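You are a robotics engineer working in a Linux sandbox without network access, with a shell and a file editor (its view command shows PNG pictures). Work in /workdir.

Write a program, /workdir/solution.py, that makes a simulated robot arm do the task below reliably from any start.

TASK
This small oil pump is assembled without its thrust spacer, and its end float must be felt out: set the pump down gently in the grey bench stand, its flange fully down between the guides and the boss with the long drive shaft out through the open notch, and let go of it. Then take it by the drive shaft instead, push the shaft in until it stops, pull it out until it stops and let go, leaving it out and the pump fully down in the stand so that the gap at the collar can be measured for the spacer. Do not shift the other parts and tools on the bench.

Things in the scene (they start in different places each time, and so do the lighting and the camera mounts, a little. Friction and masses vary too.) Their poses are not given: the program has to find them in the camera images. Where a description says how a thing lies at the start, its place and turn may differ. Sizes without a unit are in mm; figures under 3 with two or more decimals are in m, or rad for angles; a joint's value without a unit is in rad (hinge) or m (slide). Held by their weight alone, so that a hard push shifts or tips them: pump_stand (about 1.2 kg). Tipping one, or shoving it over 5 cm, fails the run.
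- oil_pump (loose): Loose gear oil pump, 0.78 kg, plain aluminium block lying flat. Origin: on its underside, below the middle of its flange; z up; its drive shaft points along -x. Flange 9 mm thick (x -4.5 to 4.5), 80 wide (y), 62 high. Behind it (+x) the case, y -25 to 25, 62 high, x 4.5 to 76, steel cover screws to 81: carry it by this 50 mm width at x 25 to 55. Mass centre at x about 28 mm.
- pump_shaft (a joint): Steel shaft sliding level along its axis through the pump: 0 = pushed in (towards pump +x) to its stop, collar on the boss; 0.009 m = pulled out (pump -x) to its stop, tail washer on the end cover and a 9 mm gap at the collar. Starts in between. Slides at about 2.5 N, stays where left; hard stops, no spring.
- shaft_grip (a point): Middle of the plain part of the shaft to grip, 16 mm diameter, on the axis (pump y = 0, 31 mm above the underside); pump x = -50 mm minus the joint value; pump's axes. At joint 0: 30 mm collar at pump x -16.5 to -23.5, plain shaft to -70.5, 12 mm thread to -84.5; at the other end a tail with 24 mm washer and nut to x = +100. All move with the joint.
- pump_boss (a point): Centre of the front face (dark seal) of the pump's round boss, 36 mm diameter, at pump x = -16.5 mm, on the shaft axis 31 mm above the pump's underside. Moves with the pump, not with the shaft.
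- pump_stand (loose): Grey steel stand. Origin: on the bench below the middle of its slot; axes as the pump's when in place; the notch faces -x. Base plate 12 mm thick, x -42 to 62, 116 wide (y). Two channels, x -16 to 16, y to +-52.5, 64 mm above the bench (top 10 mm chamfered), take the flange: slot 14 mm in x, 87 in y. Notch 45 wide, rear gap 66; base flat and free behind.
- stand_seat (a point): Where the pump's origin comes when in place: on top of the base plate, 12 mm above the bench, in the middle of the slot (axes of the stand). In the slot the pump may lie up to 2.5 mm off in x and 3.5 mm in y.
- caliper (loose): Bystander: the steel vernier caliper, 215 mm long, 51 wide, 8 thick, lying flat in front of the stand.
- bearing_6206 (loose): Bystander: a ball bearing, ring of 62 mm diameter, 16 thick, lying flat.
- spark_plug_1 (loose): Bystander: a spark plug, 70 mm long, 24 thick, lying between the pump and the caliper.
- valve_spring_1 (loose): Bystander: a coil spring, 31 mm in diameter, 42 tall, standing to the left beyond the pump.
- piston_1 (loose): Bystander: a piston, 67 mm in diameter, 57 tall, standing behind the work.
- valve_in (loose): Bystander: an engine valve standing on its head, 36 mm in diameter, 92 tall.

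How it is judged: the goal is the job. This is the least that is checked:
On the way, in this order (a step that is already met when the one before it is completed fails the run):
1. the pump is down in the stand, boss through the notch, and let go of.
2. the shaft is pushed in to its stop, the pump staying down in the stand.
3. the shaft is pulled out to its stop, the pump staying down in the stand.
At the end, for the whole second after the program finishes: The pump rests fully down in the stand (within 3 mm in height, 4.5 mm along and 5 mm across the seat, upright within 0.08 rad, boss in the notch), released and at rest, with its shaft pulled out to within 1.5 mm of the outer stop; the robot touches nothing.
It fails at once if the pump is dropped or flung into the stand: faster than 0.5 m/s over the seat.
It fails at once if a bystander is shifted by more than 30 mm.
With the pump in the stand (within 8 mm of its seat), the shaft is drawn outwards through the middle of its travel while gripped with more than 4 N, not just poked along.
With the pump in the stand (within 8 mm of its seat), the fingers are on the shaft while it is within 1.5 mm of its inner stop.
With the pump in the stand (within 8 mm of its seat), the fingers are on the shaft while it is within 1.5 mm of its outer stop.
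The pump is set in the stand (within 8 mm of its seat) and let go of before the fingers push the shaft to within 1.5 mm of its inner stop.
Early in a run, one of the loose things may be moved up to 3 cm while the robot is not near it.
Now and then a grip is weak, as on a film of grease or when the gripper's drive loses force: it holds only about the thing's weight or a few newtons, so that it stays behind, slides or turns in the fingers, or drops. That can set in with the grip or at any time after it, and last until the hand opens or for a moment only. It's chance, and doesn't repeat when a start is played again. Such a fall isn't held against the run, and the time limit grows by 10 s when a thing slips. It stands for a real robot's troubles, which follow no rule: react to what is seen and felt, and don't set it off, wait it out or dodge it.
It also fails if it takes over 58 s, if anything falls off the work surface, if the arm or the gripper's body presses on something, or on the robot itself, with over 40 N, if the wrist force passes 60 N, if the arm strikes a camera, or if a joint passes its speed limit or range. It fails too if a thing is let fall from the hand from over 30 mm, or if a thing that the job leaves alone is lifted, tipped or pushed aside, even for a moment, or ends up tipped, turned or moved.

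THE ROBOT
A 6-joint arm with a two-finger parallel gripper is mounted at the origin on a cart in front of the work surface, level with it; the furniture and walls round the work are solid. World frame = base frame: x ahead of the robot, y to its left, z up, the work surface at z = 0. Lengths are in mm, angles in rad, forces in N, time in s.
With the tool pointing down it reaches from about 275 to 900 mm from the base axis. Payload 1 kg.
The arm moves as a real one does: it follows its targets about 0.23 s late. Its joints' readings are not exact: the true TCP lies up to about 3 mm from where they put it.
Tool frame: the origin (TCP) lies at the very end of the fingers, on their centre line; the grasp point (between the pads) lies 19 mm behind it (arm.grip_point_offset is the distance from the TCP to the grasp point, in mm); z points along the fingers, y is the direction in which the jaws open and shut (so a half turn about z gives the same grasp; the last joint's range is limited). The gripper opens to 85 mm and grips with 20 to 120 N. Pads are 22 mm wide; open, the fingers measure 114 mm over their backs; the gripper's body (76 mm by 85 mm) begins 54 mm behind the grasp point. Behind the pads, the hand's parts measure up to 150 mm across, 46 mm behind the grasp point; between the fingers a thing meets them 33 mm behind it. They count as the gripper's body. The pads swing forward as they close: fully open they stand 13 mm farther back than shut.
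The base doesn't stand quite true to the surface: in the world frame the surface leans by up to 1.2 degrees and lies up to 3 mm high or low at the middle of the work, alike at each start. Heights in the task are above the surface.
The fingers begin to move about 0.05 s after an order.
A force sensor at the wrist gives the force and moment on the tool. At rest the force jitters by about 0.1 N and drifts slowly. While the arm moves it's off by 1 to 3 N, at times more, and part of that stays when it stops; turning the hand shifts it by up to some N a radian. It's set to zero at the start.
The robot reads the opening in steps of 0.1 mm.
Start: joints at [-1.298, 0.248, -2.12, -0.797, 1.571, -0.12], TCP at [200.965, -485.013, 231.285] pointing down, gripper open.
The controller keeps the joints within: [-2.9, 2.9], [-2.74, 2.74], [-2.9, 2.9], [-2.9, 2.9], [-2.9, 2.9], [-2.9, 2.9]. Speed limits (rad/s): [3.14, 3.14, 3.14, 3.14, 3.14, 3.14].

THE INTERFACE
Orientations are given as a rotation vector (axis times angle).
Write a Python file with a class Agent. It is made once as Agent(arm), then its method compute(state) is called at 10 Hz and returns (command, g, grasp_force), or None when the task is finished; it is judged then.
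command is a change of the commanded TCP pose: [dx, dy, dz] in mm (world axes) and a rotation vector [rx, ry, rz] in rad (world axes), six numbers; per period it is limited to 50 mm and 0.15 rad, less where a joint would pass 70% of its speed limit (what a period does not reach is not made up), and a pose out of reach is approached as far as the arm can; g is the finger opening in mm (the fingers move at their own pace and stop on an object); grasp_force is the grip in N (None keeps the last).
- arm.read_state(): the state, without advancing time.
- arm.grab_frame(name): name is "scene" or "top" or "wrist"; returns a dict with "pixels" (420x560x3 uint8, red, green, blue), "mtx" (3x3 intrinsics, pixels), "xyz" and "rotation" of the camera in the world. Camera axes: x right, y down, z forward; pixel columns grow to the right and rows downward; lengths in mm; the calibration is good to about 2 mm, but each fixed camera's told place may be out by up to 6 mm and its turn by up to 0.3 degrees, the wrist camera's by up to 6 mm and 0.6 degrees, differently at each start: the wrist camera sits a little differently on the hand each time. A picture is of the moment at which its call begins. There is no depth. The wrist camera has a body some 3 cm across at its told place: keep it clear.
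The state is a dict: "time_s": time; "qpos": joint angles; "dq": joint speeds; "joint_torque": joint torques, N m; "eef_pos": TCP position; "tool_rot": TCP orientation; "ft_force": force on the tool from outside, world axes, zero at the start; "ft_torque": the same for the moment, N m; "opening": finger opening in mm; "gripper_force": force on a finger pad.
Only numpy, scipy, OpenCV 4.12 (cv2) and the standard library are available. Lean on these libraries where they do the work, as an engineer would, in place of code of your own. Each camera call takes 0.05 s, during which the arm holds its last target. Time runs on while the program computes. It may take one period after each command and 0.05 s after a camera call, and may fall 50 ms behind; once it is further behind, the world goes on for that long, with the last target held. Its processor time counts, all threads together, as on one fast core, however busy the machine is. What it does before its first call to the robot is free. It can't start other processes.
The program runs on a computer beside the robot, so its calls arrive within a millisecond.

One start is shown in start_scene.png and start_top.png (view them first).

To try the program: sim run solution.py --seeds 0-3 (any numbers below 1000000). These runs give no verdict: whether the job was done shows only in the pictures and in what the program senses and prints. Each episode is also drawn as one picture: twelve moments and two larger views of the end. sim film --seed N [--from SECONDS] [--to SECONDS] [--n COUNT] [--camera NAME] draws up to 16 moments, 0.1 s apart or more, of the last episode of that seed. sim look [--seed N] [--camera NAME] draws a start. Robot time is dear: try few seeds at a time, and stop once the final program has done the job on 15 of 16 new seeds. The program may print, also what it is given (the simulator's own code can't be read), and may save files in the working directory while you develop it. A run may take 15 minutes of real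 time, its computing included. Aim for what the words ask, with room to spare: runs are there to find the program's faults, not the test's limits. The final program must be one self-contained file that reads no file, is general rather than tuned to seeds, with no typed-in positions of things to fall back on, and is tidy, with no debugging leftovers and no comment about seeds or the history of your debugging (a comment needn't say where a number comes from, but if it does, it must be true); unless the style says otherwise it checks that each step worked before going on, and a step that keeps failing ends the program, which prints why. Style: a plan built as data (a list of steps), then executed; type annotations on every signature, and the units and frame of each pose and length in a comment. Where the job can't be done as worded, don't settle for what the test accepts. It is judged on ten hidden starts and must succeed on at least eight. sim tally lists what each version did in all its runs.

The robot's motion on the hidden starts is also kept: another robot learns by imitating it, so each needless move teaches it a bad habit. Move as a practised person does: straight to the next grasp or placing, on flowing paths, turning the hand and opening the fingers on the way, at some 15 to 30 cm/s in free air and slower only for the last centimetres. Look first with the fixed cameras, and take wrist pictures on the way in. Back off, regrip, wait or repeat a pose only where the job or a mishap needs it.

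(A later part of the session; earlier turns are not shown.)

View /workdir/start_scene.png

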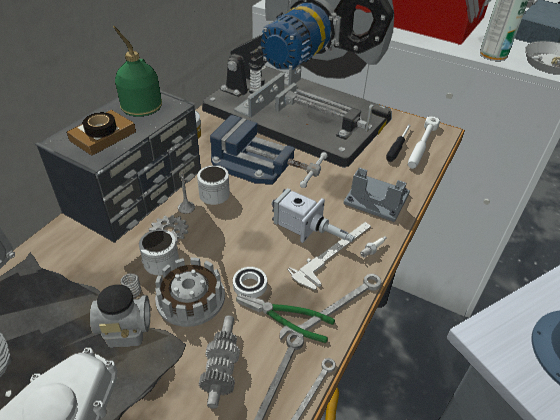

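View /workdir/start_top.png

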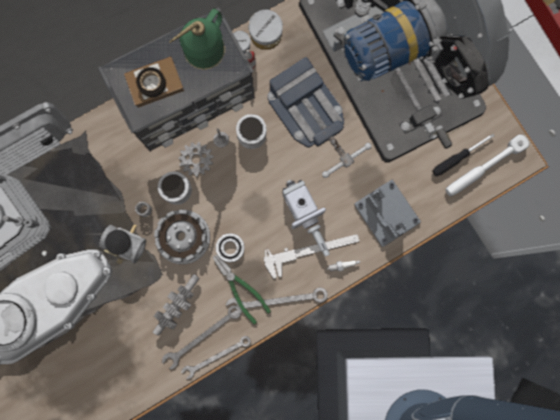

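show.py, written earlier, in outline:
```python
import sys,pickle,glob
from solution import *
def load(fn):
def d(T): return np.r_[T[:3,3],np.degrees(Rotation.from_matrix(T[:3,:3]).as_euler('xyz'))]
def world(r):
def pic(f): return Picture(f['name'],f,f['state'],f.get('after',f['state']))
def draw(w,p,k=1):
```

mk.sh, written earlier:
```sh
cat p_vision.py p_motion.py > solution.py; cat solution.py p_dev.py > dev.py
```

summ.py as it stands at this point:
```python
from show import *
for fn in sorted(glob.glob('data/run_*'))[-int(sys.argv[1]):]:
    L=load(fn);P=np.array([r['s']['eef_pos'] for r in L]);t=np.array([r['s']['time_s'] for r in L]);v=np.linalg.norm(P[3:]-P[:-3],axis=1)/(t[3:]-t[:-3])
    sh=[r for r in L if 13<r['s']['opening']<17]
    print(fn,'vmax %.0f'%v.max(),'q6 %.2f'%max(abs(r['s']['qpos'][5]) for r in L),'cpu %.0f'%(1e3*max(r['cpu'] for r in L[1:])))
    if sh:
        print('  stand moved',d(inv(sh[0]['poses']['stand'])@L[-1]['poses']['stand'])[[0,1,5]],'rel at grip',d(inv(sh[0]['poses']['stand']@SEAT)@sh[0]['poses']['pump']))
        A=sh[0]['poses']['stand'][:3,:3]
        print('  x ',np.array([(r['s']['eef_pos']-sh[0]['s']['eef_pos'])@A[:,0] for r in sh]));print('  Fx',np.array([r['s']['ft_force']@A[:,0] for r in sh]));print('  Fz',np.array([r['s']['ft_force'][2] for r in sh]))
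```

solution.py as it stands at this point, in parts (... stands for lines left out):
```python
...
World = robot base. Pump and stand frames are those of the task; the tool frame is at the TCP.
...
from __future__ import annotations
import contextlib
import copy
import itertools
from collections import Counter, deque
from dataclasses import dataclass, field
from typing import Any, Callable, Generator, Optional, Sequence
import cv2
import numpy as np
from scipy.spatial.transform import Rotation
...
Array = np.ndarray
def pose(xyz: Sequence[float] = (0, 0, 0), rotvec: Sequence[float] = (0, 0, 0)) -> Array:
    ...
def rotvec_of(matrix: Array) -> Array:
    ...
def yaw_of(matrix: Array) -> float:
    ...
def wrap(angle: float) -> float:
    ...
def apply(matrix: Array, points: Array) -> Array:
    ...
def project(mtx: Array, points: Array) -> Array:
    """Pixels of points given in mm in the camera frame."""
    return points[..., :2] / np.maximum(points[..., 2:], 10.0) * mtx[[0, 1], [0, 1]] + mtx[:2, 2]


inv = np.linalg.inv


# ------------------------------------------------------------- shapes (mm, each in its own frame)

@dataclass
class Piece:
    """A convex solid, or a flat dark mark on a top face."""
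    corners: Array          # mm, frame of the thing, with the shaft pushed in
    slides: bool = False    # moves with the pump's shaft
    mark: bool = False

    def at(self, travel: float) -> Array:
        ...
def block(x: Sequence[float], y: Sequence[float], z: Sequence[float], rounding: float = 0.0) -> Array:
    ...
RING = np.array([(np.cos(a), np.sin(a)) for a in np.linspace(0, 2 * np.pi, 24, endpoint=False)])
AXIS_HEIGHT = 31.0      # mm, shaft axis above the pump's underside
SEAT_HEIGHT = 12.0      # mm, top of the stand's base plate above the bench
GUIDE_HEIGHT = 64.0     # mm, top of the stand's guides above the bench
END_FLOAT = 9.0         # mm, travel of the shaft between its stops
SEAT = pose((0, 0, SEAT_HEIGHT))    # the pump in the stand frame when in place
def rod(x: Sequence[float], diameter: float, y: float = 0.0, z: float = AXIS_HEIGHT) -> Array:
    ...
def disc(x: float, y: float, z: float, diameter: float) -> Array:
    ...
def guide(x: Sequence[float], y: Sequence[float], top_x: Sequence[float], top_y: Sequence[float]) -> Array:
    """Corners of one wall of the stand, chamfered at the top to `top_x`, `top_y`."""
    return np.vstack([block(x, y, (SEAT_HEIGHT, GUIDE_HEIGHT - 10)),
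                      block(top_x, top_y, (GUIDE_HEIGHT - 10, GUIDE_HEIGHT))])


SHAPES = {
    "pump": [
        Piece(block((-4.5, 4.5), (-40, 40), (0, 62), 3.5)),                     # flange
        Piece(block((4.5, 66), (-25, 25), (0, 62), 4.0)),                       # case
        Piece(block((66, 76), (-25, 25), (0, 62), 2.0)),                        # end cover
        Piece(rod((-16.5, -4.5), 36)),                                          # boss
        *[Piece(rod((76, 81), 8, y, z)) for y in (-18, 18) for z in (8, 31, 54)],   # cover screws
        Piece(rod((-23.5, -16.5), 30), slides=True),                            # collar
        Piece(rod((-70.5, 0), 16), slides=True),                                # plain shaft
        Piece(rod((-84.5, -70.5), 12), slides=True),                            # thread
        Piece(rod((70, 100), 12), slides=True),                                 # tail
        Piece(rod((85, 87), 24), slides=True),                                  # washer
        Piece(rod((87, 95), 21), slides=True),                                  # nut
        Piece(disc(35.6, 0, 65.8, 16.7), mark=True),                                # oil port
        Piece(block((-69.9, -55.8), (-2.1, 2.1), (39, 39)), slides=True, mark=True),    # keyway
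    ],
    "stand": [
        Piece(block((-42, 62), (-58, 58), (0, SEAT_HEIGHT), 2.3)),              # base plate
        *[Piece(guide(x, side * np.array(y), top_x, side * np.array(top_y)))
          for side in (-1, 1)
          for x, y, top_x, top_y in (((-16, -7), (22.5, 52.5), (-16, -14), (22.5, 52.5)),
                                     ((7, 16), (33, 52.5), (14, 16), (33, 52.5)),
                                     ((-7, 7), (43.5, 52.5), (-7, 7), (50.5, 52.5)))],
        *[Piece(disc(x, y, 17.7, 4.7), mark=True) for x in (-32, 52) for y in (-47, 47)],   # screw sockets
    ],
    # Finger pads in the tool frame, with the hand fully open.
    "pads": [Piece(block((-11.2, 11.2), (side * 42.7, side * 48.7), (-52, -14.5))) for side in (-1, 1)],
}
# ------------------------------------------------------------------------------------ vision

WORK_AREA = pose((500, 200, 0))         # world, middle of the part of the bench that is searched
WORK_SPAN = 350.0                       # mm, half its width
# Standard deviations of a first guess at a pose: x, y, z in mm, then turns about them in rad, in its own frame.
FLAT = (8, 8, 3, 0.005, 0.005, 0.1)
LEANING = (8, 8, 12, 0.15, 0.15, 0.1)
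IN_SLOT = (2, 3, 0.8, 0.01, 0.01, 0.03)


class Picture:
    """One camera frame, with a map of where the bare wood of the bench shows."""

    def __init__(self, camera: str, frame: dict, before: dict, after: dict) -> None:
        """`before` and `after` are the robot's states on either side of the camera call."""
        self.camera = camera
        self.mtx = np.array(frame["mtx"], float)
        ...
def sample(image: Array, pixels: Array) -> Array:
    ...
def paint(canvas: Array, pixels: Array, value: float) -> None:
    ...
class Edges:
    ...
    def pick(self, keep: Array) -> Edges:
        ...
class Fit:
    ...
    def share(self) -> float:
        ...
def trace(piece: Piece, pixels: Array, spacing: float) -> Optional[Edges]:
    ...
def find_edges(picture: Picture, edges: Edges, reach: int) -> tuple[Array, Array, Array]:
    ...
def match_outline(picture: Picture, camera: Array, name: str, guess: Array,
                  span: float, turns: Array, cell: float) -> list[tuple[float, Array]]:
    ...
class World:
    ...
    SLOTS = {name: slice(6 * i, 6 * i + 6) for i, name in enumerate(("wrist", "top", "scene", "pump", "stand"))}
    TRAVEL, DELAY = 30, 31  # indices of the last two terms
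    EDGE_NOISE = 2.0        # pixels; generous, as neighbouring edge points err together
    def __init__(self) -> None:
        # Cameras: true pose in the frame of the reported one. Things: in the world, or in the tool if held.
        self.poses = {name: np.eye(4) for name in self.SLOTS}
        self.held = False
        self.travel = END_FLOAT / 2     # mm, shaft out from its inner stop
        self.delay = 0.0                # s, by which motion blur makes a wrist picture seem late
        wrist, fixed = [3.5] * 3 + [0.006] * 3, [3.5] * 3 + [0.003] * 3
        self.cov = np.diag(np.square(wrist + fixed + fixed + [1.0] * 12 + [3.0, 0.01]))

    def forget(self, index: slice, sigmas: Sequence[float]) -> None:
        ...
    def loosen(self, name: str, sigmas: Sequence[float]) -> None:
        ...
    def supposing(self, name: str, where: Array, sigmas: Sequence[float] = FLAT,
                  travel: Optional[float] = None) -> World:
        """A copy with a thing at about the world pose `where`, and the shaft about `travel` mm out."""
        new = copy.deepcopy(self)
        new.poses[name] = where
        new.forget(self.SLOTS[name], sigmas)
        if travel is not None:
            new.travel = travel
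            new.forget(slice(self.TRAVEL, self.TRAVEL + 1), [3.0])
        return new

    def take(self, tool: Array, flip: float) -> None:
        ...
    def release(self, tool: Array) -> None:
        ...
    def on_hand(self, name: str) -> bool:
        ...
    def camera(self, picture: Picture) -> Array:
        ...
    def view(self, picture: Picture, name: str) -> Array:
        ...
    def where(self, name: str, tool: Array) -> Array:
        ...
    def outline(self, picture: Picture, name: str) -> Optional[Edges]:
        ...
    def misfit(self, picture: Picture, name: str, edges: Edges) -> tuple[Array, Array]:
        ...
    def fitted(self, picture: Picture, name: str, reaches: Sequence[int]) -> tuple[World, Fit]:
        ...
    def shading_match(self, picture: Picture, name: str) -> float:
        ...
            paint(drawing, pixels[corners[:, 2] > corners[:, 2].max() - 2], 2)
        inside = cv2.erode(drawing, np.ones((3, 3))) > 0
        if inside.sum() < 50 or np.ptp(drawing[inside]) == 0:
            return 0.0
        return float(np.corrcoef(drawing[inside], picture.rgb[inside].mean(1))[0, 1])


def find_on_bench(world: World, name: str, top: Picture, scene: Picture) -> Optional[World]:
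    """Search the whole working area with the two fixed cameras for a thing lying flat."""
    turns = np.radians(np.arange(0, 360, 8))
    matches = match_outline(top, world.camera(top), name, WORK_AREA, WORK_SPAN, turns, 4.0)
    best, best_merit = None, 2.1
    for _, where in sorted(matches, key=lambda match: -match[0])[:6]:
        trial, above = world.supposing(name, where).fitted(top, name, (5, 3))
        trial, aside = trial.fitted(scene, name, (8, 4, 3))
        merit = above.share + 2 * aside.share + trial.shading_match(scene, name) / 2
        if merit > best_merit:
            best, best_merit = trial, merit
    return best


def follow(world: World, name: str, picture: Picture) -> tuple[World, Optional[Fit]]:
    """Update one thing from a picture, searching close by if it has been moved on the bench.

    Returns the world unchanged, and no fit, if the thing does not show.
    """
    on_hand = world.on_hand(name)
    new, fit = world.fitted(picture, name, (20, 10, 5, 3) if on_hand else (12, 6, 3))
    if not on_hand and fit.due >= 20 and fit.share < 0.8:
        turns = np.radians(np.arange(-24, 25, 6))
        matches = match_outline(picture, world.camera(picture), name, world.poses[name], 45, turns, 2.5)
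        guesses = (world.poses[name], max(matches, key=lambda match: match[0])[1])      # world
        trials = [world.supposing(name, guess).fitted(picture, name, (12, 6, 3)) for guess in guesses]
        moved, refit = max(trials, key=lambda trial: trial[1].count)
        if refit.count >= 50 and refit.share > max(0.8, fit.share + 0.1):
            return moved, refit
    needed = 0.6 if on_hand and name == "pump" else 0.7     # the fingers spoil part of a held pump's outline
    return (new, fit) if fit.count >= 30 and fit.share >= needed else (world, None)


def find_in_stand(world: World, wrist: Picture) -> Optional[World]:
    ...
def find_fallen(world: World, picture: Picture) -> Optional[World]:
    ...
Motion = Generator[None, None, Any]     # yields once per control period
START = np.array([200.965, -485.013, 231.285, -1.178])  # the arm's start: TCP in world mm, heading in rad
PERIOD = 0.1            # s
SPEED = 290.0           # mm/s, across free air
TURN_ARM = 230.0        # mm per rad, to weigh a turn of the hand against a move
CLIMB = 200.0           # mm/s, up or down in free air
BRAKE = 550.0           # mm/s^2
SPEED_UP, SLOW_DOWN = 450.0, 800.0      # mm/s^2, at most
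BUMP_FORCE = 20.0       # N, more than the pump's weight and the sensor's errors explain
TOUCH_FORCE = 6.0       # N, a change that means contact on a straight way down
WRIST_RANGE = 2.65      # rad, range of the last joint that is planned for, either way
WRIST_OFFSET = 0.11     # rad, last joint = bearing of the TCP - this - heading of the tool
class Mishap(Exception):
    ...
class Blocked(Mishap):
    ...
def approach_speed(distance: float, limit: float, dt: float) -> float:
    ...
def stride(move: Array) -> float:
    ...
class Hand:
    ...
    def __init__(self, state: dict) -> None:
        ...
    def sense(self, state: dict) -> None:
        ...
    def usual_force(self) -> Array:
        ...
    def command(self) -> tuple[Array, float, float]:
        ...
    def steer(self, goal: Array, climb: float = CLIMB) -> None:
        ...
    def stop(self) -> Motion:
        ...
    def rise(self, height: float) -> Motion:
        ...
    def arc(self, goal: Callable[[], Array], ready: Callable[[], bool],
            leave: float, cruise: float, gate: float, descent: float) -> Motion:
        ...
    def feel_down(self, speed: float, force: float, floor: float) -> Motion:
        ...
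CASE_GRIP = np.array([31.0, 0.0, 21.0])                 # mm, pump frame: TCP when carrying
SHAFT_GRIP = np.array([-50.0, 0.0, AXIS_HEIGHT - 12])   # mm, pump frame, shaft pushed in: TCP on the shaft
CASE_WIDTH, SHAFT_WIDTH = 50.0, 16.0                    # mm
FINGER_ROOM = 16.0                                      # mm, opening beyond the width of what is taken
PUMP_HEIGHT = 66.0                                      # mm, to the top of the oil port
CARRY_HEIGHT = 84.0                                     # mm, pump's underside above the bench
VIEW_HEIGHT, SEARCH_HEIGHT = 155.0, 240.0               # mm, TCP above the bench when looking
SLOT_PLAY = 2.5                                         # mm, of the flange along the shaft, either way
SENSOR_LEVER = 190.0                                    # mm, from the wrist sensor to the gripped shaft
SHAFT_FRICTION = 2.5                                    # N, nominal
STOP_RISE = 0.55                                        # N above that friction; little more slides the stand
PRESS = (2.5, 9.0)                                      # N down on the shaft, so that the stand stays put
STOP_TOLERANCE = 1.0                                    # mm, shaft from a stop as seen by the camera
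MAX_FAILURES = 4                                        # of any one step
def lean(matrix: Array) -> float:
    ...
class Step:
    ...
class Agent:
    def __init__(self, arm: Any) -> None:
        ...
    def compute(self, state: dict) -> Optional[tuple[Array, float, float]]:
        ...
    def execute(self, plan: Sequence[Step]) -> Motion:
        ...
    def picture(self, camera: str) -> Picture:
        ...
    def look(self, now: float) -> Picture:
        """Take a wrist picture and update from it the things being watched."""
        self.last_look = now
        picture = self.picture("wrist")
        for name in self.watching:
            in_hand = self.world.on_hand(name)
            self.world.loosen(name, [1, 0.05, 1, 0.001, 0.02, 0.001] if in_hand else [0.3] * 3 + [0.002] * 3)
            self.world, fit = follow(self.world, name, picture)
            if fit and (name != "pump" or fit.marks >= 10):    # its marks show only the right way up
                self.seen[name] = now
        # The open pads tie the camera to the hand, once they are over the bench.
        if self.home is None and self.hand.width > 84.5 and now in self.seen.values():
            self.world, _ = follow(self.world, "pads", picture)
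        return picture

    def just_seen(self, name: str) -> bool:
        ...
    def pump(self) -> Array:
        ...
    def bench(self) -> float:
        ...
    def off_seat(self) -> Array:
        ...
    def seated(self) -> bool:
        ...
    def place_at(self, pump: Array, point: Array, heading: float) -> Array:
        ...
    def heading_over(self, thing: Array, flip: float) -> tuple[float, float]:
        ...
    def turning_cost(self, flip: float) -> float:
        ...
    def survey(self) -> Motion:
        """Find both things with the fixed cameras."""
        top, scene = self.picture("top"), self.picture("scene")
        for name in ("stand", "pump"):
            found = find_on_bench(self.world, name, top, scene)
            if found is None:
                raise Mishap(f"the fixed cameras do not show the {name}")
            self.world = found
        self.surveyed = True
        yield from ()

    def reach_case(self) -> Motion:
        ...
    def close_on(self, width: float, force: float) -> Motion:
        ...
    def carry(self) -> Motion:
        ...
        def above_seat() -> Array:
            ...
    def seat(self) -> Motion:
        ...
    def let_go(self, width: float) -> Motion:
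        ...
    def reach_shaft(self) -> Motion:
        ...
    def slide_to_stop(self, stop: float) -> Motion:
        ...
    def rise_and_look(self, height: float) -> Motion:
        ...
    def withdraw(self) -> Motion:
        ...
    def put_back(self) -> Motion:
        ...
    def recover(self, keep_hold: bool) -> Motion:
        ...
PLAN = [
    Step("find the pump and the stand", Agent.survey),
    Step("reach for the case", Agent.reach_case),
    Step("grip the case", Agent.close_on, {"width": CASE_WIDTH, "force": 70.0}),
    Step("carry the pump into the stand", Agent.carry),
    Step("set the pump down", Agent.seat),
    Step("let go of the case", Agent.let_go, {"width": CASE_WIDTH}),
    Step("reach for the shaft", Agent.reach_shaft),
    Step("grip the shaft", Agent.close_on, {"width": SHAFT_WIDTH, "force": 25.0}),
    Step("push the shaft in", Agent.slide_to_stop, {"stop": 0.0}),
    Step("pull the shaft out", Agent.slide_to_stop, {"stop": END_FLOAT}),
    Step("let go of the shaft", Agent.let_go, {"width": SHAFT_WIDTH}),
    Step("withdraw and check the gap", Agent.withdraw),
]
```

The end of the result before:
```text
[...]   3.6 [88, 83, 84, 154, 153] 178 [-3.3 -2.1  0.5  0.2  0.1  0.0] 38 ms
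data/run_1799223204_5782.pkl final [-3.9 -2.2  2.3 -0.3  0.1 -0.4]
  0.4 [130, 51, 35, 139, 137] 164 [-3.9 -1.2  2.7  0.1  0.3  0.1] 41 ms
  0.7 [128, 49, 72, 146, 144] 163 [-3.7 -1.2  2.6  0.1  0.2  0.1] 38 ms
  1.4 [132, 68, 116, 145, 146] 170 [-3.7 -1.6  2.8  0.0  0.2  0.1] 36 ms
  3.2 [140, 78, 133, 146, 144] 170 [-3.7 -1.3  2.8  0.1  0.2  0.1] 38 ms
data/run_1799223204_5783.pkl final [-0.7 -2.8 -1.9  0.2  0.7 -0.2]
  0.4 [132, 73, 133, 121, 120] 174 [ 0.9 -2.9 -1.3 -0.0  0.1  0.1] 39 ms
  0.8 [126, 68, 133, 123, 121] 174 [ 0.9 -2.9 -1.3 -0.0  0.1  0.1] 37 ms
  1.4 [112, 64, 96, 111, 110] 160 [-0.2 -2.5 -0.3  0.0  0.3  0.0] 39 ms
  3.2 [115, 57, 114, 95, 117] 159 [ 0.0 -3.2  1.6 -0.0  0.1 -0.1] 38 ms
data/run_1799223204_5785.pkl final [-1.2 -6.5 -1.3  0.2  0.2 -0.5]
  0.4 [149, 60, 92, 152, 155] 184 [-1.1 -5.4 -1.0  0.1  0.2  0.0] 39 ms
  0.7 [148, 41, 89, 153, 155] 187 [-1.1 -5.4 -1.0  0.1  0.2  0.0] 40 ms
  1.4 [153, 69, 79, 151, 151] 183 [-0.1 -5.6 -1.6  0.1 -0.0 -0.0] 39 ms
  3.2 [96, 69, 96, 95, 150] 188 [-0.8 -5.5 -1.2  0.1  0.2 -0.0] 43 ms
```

```bash
cd /workdir && python - <<'E'
v=open('p_vision.py').read();m=open('p_motion.py').read()
def rep(s,a,b):
    assert s.count(a)==1,a
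    return s.replace(a,b)
v=rep(v,'''    # Finger pads in the tool frame, with the hand fully open.
    "pads": [Piece(block((-11.2, 11.2), (side * 42.7, side * 48.7), (-52, -14.5))) for side in (-1, 1)],
''','''    # The black gripping faces of the fingers, in the tool frame, with the hand fully open.
    "pads": [Piece(np.vstack([block((-11.7, 11.7), (y, y), (-52, -17.1)), block((-9.5, 9.5), (y, y), (-52, -14.4))]),
                   mark=True) for y in (-43, 43)],
''')
v=rep(v,'or a flat dark mark on a top face.','or a flat dark mark.')
v=rep(v,'''IN_SLOT = (2, 3, 0.8, 0.01, 0.01, 0.03)
''','''IN_SLOT = (2, 3, 0.8, 0.01, 0.01, 0.03)
WRIST_MOUNT = (3.5, 3.5, 3.5, 0.006, 0.006, 0.006)
FIXED_MOUNT = (3.5, 3.5, 3.5, 0.003, 0.003, 0.003)
''')
v=rep(v,'''        wrist, fixed = [3.5] * 3 + [0.006] * 3, [3.5] * 3 + [0.003] * 3
        self.cov = np.diag(np.square(wrist + fixed + fixed + [1.0] * 12 + [3.0, 0.01]))
''','''        self.cov = np.diag(np.square(np.r_[WRIST_MOUNT, FIXED_MOUNT, FIXED_MOUNT, FLAT, FLAT, 3.0, 0.01]))
''')
v=rep(v,'''"""A copy with a thing at about the world pose `where`, and the shaft about `travel` mm out."""''','''"""A copy with one of `poses` at about `where`, and the shaft about `travel` mm out."""''')
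v=rep(v,'''def find_on_bench(''','''def calibrate_wrist(world: World, wrist: Picture) -> World:
    """Tie the wrist camera to the hand by the open pads; if they do not show, that is left to later pictures."""
    shifts = ((0, 0, 0), (3, 3, 0), (3, -3, 0), (-3, 3, 0), (-3, -3, 0))    # mm, frame of the camera as reported
    trials = [world.supposing("wrist", pose(shift), WRIST_MOUNT).fitted(wrist, "pads", (20, 10, 5, 3))
              for shift in shifts]
    found, fit = max(trials, key=lambda trial: trial[1].count)
    found.loosen("wrist", [0.7, 0.7, 1.5, 0.003, 0.003, 0.003])             # the pads' model is not exact
    return found if fit.count >= 110 else world


def find_on_bench(''')
v=rep(v,'''    on_hand = world.on_hand(name)
    new, fit = world.fitted(picture, name, (20, 10, 5, 3) if on_hand else (12, 6, 3))
    if not on_hand and''','''    in_hand = world.on_hand(name)
    new, fit = world.fitted(picture, name, (20, 10, 5, 3) if in_hand else (12, 6, 3))
    if not in_hand and''')
v=rep(v,'''0.6 if on_hand and name == "pump" else 0.7     #''','''0.6 if in_hand else 0.7    #''')
v=rep(v,'''Piece(disc(35.6, 0, 65.8, 16.7), mark=True),                                # oil port''','''Piece(disc(35.6, 0, 65.8, 16.7), mark=True),                            # oil port''')
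m=rep(m,'''        # The open pads tie the camera to the hand, once they are over the bench.
        if self.home is None and self.hand.width > 84.5 and now in self.seen.values():
            self.world, _ = follow(self.world, "pads", picture)
''','')
m=rep(m,'''        """Find both things with the fixed cameras."""
        top, scene = self.picture("top"), self.picture("scene")
''','''        """Find both things with the fixed cameras, and the wrist camera's place on the hand."""
        top, scene = self.picture("top"), self.picture("scene")
        self.world = calibrate_wrist(self.world, self.picture("wrist"))
''')
open('p_vision.py','w').write(v);open('p_motion.py','w').write(m)
E
sh mk.sh; python -m pyflakes solution.py; awk 'length>120' solution.py; sim run dev.py --seeds 310-312; python summ.py 3; cat > /tmp/w.py <<'E'
import sys; sys.path.insert(0,'/workdir')
from show import *
for fn in sorted(glob.glob('data/run_*'))[-int(sys.argv[1]):]:
    L=load(fn);k=next(i for i,r in enumerate(L) if r['held'])
    print(fn,d(L[0]['poses']['wrist']),d(L[k]['poses']['wrist']),d(L[-1]['poses']['wrist']),'pump y in tool before grip %.1f'%(inv(pose(L[k-1]['s']['eef_pos'],L[k-1]['s']['tool_rot']))@L[k-1]['poses']['pump'])[1,3])
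    print('  ',[[f[1:] for f in r['fits'] if f[0]=='pump'] for r in L if r['held'] and r['fits']])
E
python /tmp/w.py 3
```

```text
seed 310: ran (17.52 s, 0.23 s of it while the program computed)
  peaks (forces smoothed over 0.04 s; joint_speed as a share of its limit): {'wrist_N': 10.73, 'joint_speed': 0.26}
  printed:
    /workdir/data/run_1799223518_6161.pkl
      0.0 s  find the pump and the stand
      0.0 s  reach for the case
      5.1 s  grip the case
      5.5 s  carry the pump into the stand
      9.0 s  set the pump down
      9.8 s  let go of the case
      9.9 s  reach for the shaft
     11.8 s  grip the shaft
     12.3 s  push the shaft in
     13.3 s  pull the shaft out
     14.9 s  let go of the shaft
     15.0 s  withdraw and check the gap
    Done: the pump is seated, with a gap of 9.2 mm seen at the collar
    flip 0.0 rel [-2.   1.3 -0.1]
seed 311: ran (20.65 s, 0.4 s of it while the program computed)
  peaks (forces smoothed over 0.04 s; joint_speed as a share of its limit): {'wrist_N': 10.69, 'joint_speed': 0.43}
  printed:
    /workdir/data/run_1799223518_6158.pkl
      0.0 s  find the pump and the stand
      0.0 s  reach for the case
      4.7 s  grip the case
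      5.1 s  carry the pump into the stand
      5.8 s  could not carry the pump into the stand: the pump's weight has left the hand
      7.4 s  reach for the case
      8.8 s  grip the case
      9.2 s  carry the pump into the stand
     12.5 s  set the pump down
     13.2 s  let go of the case
     13.3 s  reach for the shaft
     15.0 s  grip the shaft
     15.6 s  push the shaft in
     16.5 s  pull the shaft out
     17.9 s  let go of the shaft
     18.0 s  withdraw and check the gap
    Done: the pump is seated, with a gap of 9.1 mm seen at the collar
    flip 0.0 rel [-1.9  1.8 -0. ]
seed 312: ran (18.33 s, 0.28 s of it while the program computed)
  peaks (forces smoothed over 0.04 s; joint_speed as a share of its limit): {'wrist_N': 11.61, 'joint_speed': 0.5}
  printed:
    /workdir/data/run_1799223518_6159.pkl
      0.0 s  find the pump and the stand
      0.0 s  reach for the case
      4.4 s  grip the case
      5.0 s  carry the pump into the stand
     10.0 s  set the pump down
     10.5 s  let go of the case
     10.6 s  reach for the shaft
     12.3 s  grip the shaft
     12.8 s  push the shaft in
     14.2 s  pull the shaft out
     15.7 s  let go of the shaft
     15.8 s  withdraw and check the gap
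    Done: the pump is seated, with a gap of 8.7 mm seen at the collar
    flip 3.1 rel [-2.1  1.8 -0.4]
seed 310 drawn, picture: /workdir/pics/film_28_310.png
seed 311 drawn, picture: /workdir/pics/film_28_311.png
seed 312 drawn, picture: /workdir/pics/film_28_312.png
3 run
data/run_1799223518_6158.pkl vmax 301 q6 2.09 cpu 119
  stand moved [-0.1  0.1 -0.0] rel at grip [ 0.9  2.0 -0.6  0.3  0.1 -0.2]
  x  [ 0.0 -0.0 -0.1  0.1  0.4  1.2  2.8  4.4  5.3  5.3  5.3  5.7  6.1  6.1  6.0  5.2  2.8  0.7 -1.5 -3.4 -5.1 -6.7 -7.9 -7.9 -8.5]
  Fx [-0.8 -1.2 -1.4 -1.4 -1.4 -2.5 -2.5 -2.6 -3.4 -5.0 -6.4 -6.4 -4.7 -3.4 -0.5  2.2  2.2  2.8  2.4  2.5  2.4  2.5  3.0  4.7  4.7]
  Fz [3.2 4.3 5.1 5.2 4.7 5.3 4.8 5.2 5.6 7.1 8.3 7.9 6.8 5.7 3.9 3.0 3.4 3.8 4.1 4.1 4.7 4.7 4.2 3.4 4.3]
data/run_1799223518_6159.pkl vmax 334 q6 1.88 cpu 54
  stand moved [-0.6  0.0  0.3] rel at grip [ 0.5  1.6 -0.3  0.1 -1.0  0.0]
  x  [ 0.0 -0.0 -0.1 -0.1 -0.1  0.1  1.0  2.7  5.0  6.9  7.8  8.5  9.0  9.0  9.0  9.2 10.1 10.1 10.2 10.1  8.2  6.1  4.0  2.0  0.2 -1.4 -2.8 -3.9 -4.1 -4.3 -4.7]
  Fx [ 0.7  0.8  0.4  0.0  0.2 -0.9 -1.0 -1.3 -1.6 -1.6 -1.6 -1.6 -1.4 -2.7 -3.9 -4.5 -3.5 -3.4 -0.9  2.6  2.8  3.6  4.0  3.7  3.4  3.7  3.9  3.6  5.1  5.7  5.9]
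  Fz [3.0 4.3 5.3 5.8 5.7 5.5 4.4 4.1 5.1 5.8 5.7 5.9 5.4 5.6 5.5 5.2 5.1 4.8 3.9 2.9 3.6 4.0 4.9 4.6 5.1 5.4 5.7 6.0 5.9 6.8 7.2]
data/run_1799223518_6161.pkl vmax 304 q6 1.11 cpu 52
  stand moved [-0.7 -0.2 -0.1] rel at grip [ 0.7  1.2 -0.9  0.0  0.4 -0.2]
  x  [ 0.0 -0.0 -0.1  0.1  0.4  1.1  2.5  4.3  5.8  6.5  6.6  7.2  7.5  7.7  7.7  7.7  7.7  6.4  4.0  1.5 -0.7 -2.2 -3.7 -4.9 -6.0 -6.1 -6.7 -7.5]
  Fx [-0.8 -1.2 -1.4 -1.7 -1.7 -2.3 -2.9 -2.5 -2.8 -3.9 -5.6 -5.6 -6.4 -5.7 -4.8 -2.7  0.3  2.0  2.7  2.1  2.2  2.2  2.2  2.4  2.7  4.5  5.1  5.1]
  Fz [2.1 3.8 4.6 4.9 4.3 3.8 2.5 2.6 2.3 4.0 6.0 7.7 8.3 7.5 7.3 5.7 3.6 3.3 3.5 4.8 5.4 5.3 5.2 5.2 4.8 3.4 3.5 2.8]
data/run_1799223518_6158.pkl [-0.6  0.8 -3.3 -0.1  0.2 -0.0] [-1.6  0.7 -3.5 -0.1  0.5 -0.5] [-1.7  0.8 -3.7 -0.1  0.5 -0.4] pump y in tool before grip 0.2
   [[], [(150, 167)], [(0, 0)], [], [(147, 166)], [(148, 166)], [(141, 159)], [(140, 158)], [(112, 123)], [(105, 118)]]
data/run_1799223518_6159.pkl [-4.8 -0.9  2.1  0.1  0.2  0.1] [-4.7 -1.3  2.1 -0.0  0.2 -0.3] [-4.6 -1.7  1.9 -0.1  0.1 -0.4] pump y in tool before grip 0.5
   [[], [(250, 257)], [(251, 258)], [(255, 259)], [(254, 259)], [(249, 258)], [(243, 247)], [(213, 222)], [(204, 210)], [(200, 203)], [(173, 174)], [(132, 134)]]
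data/run_1799223518_6161.pkl [ 0.2  1.4  1.1 -0.1  0.4 -0.1] [ 0.2  1.1  0.7 -0.0  0.3 -0.5] [ 0.4  0.8  0.3 -0.0  0.3 -0.5] pump y in tool before grip 0.7
   [[], [(134, 159)], [(137, 161)], [(128, 152)], [(141, 170)], [(139, 165)], [(101, 113)], [(119, 135)]]
```

```bash
cd /workdir && python summ.py 20 | grep 'rel at' ; python show.py 6158 10.3 15.2 | cut -c1-230
```

```text
  stand moved [ 2.3 -1.4  0.2] rel at grip [ 0.1  2.3 -0.7  0.5  0.4 -0.2]
  stand moved [-2.3  0.9 -0.1] rel at grip [ 0.6  1.7 -0.5 -0.5 -0.6 -0.2]
  stand moved [-1.0  0.5  0.0] rel at grip [ 0.3  2.1 -0.0 -0.0 -0.4 -0.3]
  stand moved [-0.1  0.2 -0.5] rel at grip [ 0.2  0.4 39.6 -0.4 -0.3  0.0]
  stand moved [-5.7  2.0 -2.5] rel at grip [ -39.6   98.1   70.3    0.2   -0.2 -135.8]
  stand moved [ 2.5 -3.5  0.6] rel at grip [-0.2  0.3 50.3 -0.4  0.8  0.0]
  stand moved [-6.4  0.3 -0.0] rel at grip [-0.1  0.5 39.1  0.4  0.4  0.0]
  stand moved [0.6 3.3 7.4] rel at grip [ 3.4  1.5 73.5  0.0 -0.6  0.6]
  stand moved [-0.4 -0.3  0.2] rel at grip [ 1.2  1.0 -0.7  0.3  0.4  0.1]
  stand moved [-0.5  0.1  0.3] rel at grip [-0.0  1.9 -0.1 -0.3 -0.3 -0.1]
  stand moved [-4.7  0.7 -0.3] rel at grip [-0.6  1.8 -0.4  0.1  0.6 -0.3]
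  stand moved [-0.1 -0.5  0.3] rel at grip [ 0.2  1.1 -0.6  0.3  0.5  0.0]
  stand moved [ 0.3 -0.5  0.1] rel at grip [ 0.5  1.2 -0.1  0.3  0.4 -0.2]
  stand moved [-0.3 -0.4  0.1] rel at grip [ 0.7  1.7 -0.3  0.4  0.6 -0.0]
  stand moved [-0.1  0.1 -0.0] rel at grip [ 0.9  2.0 -0.6  0.3  0.1 -0.2]
  stand moved [-0.6  0.0  0.3] rel at grip [ 0.5  1.6 -0.3  0.1 -1.0  0.0]
  stand moved [-0.7 -0.2 -0.1] rel at grip [ 0.7  1.2 -0.9  0.0  0.4 -0.2]
10.34 [480.9 303.7 102.1]  -83 e [ 66.8 -54.7   2.3] F [-2.5  1.4 -5.5] My -0.22 o 49.2 g 79 
10.44 [480.6 278.7 102.4]  -79 e [ 80.4 -67.3   1.9] F [-0.4 -0.3 -7.1] My 0.01 o 49.2 g 79 30ms
       [('stand', 40, 40), ('pump', 140, 158)] 0 pump [ -30.7    0.0   21.2 -180.0   -0.4   -0.2] stand [456.5 110.1  -0.6   0.0  -0.0 -51.1] tr 4.0 dl 1 rel [-143.0  139.0   69.8   -0.3    0.3  -28.0]
10.59 [480.0 239.7 103.0]  -74 e [ 71.8 -61.0   1.4] F [ 1.7 -0.4 -7.1] My 0.38 o 49.2 g 79 
10.69 [479.3 215.6 103.6]  -70 e [ 70.8 -60.3   0.7] F [-2.6  1.4 -6.5] My -0.21 o 49.2 g 79 
10.79 [478.8 183.7 103.6]  -65 e [ 64.8 -55.9   0.8] F [ 0.3 -0.2 -6.4] My 0.01 o 49.2 g 79 32ms
       [('stand', 137, 144), ('pump', 112, 123)] 0 pump [ -30.7   -0.0   21.2 -180.0   -0.4   -0.2] stand [456.6 110.0  -1.0   0.0  -0.0 -51.0] tr 4.0 dl 1 rel [-73.1  71.1  71.4  -0.3   0.4 -14.0]
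10.94 [477.4 143.9 103.7]  -60 e [ 41.6 -35.7   0.7] F [ 0.8 -1.2 -6.5] My 0.34 o 49.2 g 79 
11.04 [476.6 125.4 104.0]  -57 e [ 29.9 -25.4  -0.3] F [-0.6  1.4 -6.5] My -0.01 o 49.2 g 79 
11.14 [475.9 107.9 104.0]  -54 e [ 16.9 -13.9 -10.1] F [ 0.2 -0.7 -7.3] My 0.06 o 49.2 g 79 29ms
       [('stand', 77, 82), ('pump', 105, 118)] 0 pump [ -30.7   -0.0   21.3 -180.0   -0.4   -0.2] stand [456.6 109.9  -1.0   0.0   0.0 -51.0] tr 4.0 dl 1 rel [-17.0  15.5  71.8  -0.2   0.5  -2.9]
11.29 [475.3  93.7 103.7]  -52 e [  6.3  -4.6 -14.8] F [ 0.3  0.1 -6.3] My 0.07 o 49.2 g 79 
11.39 [477.2  90.2 103.5]  -52 e [  2.3  -3.8 -19.6] F [ 0.5  0.3 -4.5] My 0.08 o 49.2 g 78 
11.49 [476.5  88.1  97.0]  -51 e [  1.1  -1.9 -18.1] F [ 0.5  0.3 -6.2] My 0.03 o 49.2 g 78 
11.59 [475.5  87.1  90.3]  -51 e [  1.0  -0.5 -16.4] F [-0.1 -0.4 -6.7] My 0.01 o 49.2 g 78 
11.69 [476.1  86.6  85.2]  -51 e [  0.2  -0.7 -16.3] F [-0.3  0.6 -6.9] My 0.04 o 49.2 g 78 
11.79 [475.9  86.3  79.9]  -51 e [  0.1  -0.3 -16.0] F [-0.3  0.0 -6.2] My -0.00 o 49.2 g 78 
11.89 [476.0  86.1  74.8]  -51 e [ -0.0  -0.3 -15.9] F [ 0.2  0.0 -6.7] My 0.01 o 49.2 g 78 
11.99 [476.0  86.1  69.8]  -51 e [ -0.1  -0.2 -15.9] F [-0.5  0.3 -6.7] My 0.02 o 49.2 g 78 
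12.09 [476.0  86.0  64.8]  -51 e [ -0.2  -0.2 -15.9] F [ 0.1 -0.1 -6.3] My 0.01 o 49.2 g 78 
12.19 [475.9  86.0  59.7]  -51 e [ -0.1  -0.1 -15.8] F [ 0.1  0.1 -6.5] My 0.03 o 49.2 g 78 
12.29 [475.6  86.0  54.6]  -51 e [  0.0   0.1 -15.7] F [ 0.2  0.1 -7.1] My 0.03 o 49.2 g 78 
12.39 [475.3  85.9  49.5]  -51 e [  0.2   0.4 -15.0] F [-0.6  0.0 -6.5] My 0.01 o 49.2 g 78 
12.49 [474.7  85.9  44.3]  -51 e [  0.6   0.9 -10.6] F [-0.3 -0.3 -6.5] My 0.03 o 49.2 g 78 
12.59 [474.2  85.9  39.2]  -51 e [ 0.9  1.2 -6.4] F [-0.3 -0.2 -6.9] My 0.01 o 49.2 g 78 
12.69 [474.7  85.9  35.9]  -51 e [ 0.5  0.9 -3.8] F [-0.2 -0.0 -6.9] My 0.03 o 49.2 g 78 
12.79 [475.4  85.9  34.3]  -51 e [ 0.2  0.3 -3.1] F [-0.3 -0.2 -6.3] My 0.03 o 49.2 g 78 
12.89 [475.6  86.0  33.3]  -51 e [ 0.0  0.1 -2.9] F [-0.4 -0.1 -6.0] My 0.00 o 49.2 g 78 
12.99 [475.7  86.0  32.4]  -51 e [-0.0  0.0 -2.8] F [-0.1  0.2 -6.4] My 0.01 o 49.2 g 78 
13.09 [476.1  86.1  31.9]  -51 e [-0.2 -0.3 -3.0] F [ 0.1 -0.6 -4.5] My -0.09 o 49.2 g 79 
13.19 [476.9  86.3  31.8]  -51 e [-0.5 -1.1  0.0] F [-0.7 -1.4 -0.6] My -0.20 o 49.2 g 79 
13.29 [477.3  86.2  31.1]  -51 e [-0.8 -1.4  5.1] F [-0.9  0.4 -0.0] My -0.05 o 55.1 g 0 
13.39 [477.3  86.3  31.1]  -51 e [-0.8 -1.4 22.0] F [-0.5  0.0  0.5] My -0.04 o 65.9 g 0 25ms
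       [('stand', 72, 78), ('pump', 111, 123)] 0 pump [458.0 110.1  10.7   0.2   0.4 -50.9] stand [456.3 109.8  -1.3  -0.0   0.0 -50.9] tr 4.0 dl 1 rel [ 0.8  1.5  0.0  0.2  0.3 -0.0]
13.54 [477.5  86.2  33.7]  -51 e [-1.0 -1.5 35.3] F [0.0 0.1 0.4] My -0.03 o 66.0 g 0 
13.64 [476.8  86.1  39.8]  -51 e [-0.6 -0.9 42.2] F [-0.7 -0.3 -1.0] My -0.03 o 66.0 g 0 
13.74 [477.6  86.1  52.7]  -51 e [-11.3  -1.3  38.2] F [-0.1 -0.6 -1.1] My -0.01 o 66.0 g 0 27ms
       [('stand', 91, 93), ('pump', 100, 115)] 0 pump [458.1 110.2  10.7   0.2   0.4 -51.0] stand [456.3 109.7  -1.3  -0.0   0.1 -50.9] tr 4.0 dl 1 rel [ 0.8  1.6  0.1  0.3  0.3 -0.1]
13.89 [478.6  86.3  73.1]  -51 e [-23.0  -2.0  17.8] F [ 1.1 -0.4  0.6] My -0.01 o 66.0 g 0 
13.99 [476.5  86.8  81.9]  -51 e [-37.0  -0.4   9.0] F [ 0.8 -0.9  0.2] My 0.05 o 66.0 g 0 
14.09 [471.8  92.8  88.2]  -51 e [-57.6   0.4   2.7] F [ 0.5 -0.8  0.3] My 0.03 o 60.1 g 0 30ms
       [('stand', 110, 121), ('pump', 129, 148)] 0 pump [458.6 110.3  10.5   0.4   0.3 -51.2] stand [456.4 109.7  -1.3  -0.1   0.1 -50.8] tr 4.0 dl 0 rel [ 0.9  2.1 -0.2  0.5  0.2 -0.3]
14.24 [458.8 106.7  89.4]  -51 e [-50.2   2.1   1.5] F [-0.7 -0.6 -0.8] My -0.04 o 37.8 g 0 
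14.34 [449.7 118.8  89.6]  -51 e [-41.3   1.7  -3.2] F [ 0.1 -0.7 -0.2] My -0.02 o 32.1 g 0 
14.44 [439.0 132.6  89.7]  -51 e [-24.3   1.4 -19.7] F [-0.0 -0.2 -0.7] My -0.05 o 32.1 g 0 25ms
       [('stand', 162, 170), ('pump', 149, 150)] 0 pump [458.6 110.4  10.3   0.3   0.2 -51.2] stand [456.5 109.8  -1.2  -0.1   0.1 -50.9] tr 4.0 dl 0 rel [ 0.8  2.0 -0.5  0.4  0.1 -0.3]
14.59 [430.2 146.5  89.9]  -51 e [ -8.0  -0.5 -29.8] F [-1.1 -0.6  1.1] My -0.09 o 32.1 g 0 
14.69 [428.4 150.3  84.4]  -51 e [ -3.9  -1.5 -34.3] F [0.5 0.6 1.8] My -0.05 o 32.1 g 0 
14.79 [426.4 151.6  73.5]  -51 e [ -1.7  -0.8 -38.4] F [-0.1 -0.2 -0.6] My -0.02 o 32.1 g 0 26ms
       [('stand', 196, 199), ('pump', 137, 137)] 0 pump [458.5 110.5  10.3   0.3   0.1 -51.2] stand [456.4 109.9  -1.1  -0.0   0.0 -51.0] tr 4.0 dl 0 rel [ 0.9  2.0 -0.6  0.3  0.1 -0.2]
14.94 [425.4 152.2  58.4]  -51 e [ -0.6  -0.4 -28.9] F [ 0.1 -0.3 -0.3] My -0.03 o 32.1 g 0 
15.04 [425.5 152.4  49.7]  -51 e [ -0.5  -0.7 -20.2] F [-0.4  0.3  1.6] My -0.04 o 32.1 g 0 
15.14 [423.3 152.1  39.0]  -51 e [ 0.6  1.3 -9.5] F [-0.2 -0.4 -0.6] My -0.03 o 32.1 g 0
```

View /workdir/pics/film_28_312.png

```bash
cd /workdir && md5sum solution.py && sim run solution.py --seeds 400-403
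```

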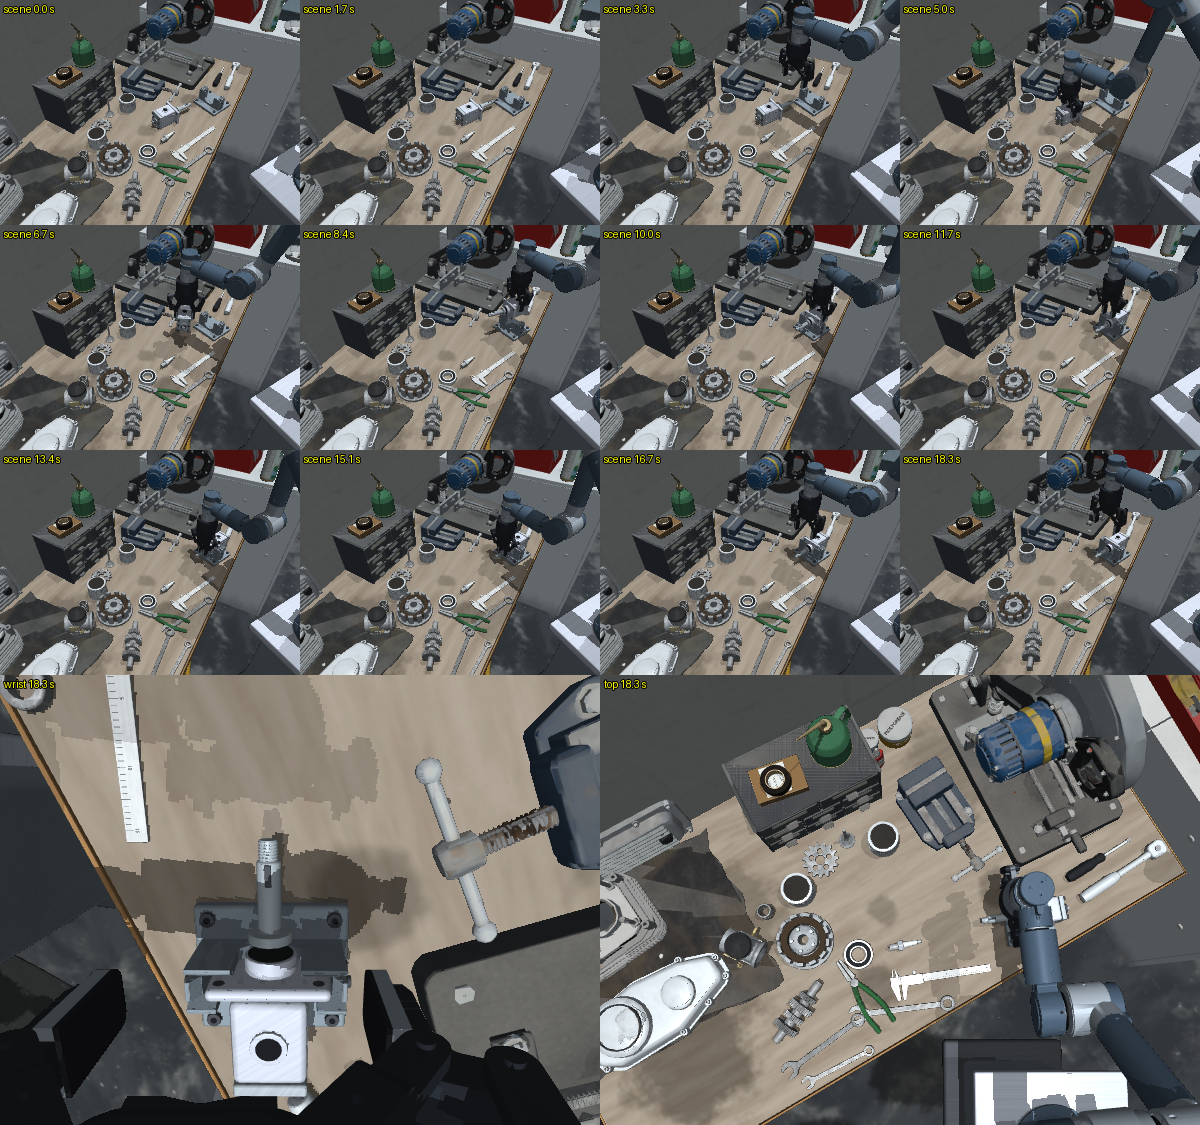

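```text
86f94782f74ca1169675fd173c8a5842  solution.py
seed 400: ran (16.31 s, 0.21 s of it while the program computed)
  peaks (forces smoothed over 0.04 s; joint_speed as a share of its limit): {'wrist_N': 10.5, 'joint_speed': 0.5}
  printed:
      0.0 s  find the pump and the stand
      0.0 s  reach for the case
      4.5 s  grip the case
      5.1 s  carry the pump into the stand
      8.2 s  set the pump down
      8.8 s  let go of the case
      8.9 s  reach for the shaft
     10.7 s  grip the shaft
     11.3 s  push the shaft in
     12.3 s  pull the shaft out
     13.7 s  let go of the shaft
     13.8 s  withdraw and check the gap
    Done: the pump is seated, with a gap of 9.5 mm seen at the collar
seed 401: ran (17.96 s, 0.21 s of it while the program computed)
  peaks (forces smoothed over 0.04 s; joint_speed as a share of its limit): {'wrist_N': 12.56, 'joint_speed': 0.33}
  printed:
      0.0 s  find the pump and the stand
      0.0 s  reach for the case
      4.9 s  grip the case
      5.5 s  carry the pump into the stand
      9.6 s  set the pump down
     10.3 s  let go of the case
     10.4 s  reach for the shaft
     12.3 s  grip the shaft
     12.8 s  push the shaft in
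     13.8 s  pull the shaft out
     15.3 s  let go of the shaft
     15.4 s  withdraw and check the gap
    Done: the pump is seated, with a gap of 9.3 mm seen at the collar
seed 402: ran (18.12 s, 0.22 s of it while the program computed)
  peaks (forces smoothed over 0.04 s; joint_speed as a share of its limit): {'wrist_N': 10.42, 'joint_speed': 0.33}
  printed:
      0.0 s  find the pump and the stand
      0.0 s  reach for the case
      5.1 s  grip the case
      5.6 s  carry the pump into the stand
      9.9 s  set the pump down
     10.5 s  let go of the case
     10.6 s  reach for the shaft
     12.4 s  grip the shaft
     13.0 s  push the shaft in
     14.0 s  pull the shaft out
     15.5 s  let go of the shaft
     15.6 s  withdraw and check the gap
    Done: the pump is seated, with a gap of 9.8 mm seen at the collar
seed 403: ran (16.37 s, 0.22 s of it while the program computed)
  peaks (forces smoothed over 0.04 s; joint_speed as a share of its limit): {'wrist_N': 12.4, 'joint_speed': 0.29}
  printed:
      0.0 s  find the pump and the stand
      0.0 s  reach for the case
      4.6 s  grip the case
      5.2 s  carry the pump into the stand
      8.6 s  set the pump down
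      9.2 s  let go of the case
      9.3 s  reach for the shaft
     10.9 s  grip the shaft
     11.5 s  push the shaft in
     12.3 s  pull the shaft out
     13.7 s  let go of the shaft
     13.8 s  withdraw and check the gap
    Done: the pump is seated, with a gap of 9.2 mm seen at the collar
seed 400 drawn, picture: /workdir/pics/film_32_400.png
seed 401 drawn, picture: /workdir/pics/film_32_401.png
seed 402 drawn, picture: /workdir/pics/film_32_402.png
seed 403 drawn, picture: /workdir/pics/film_32_403.png
4 run
```

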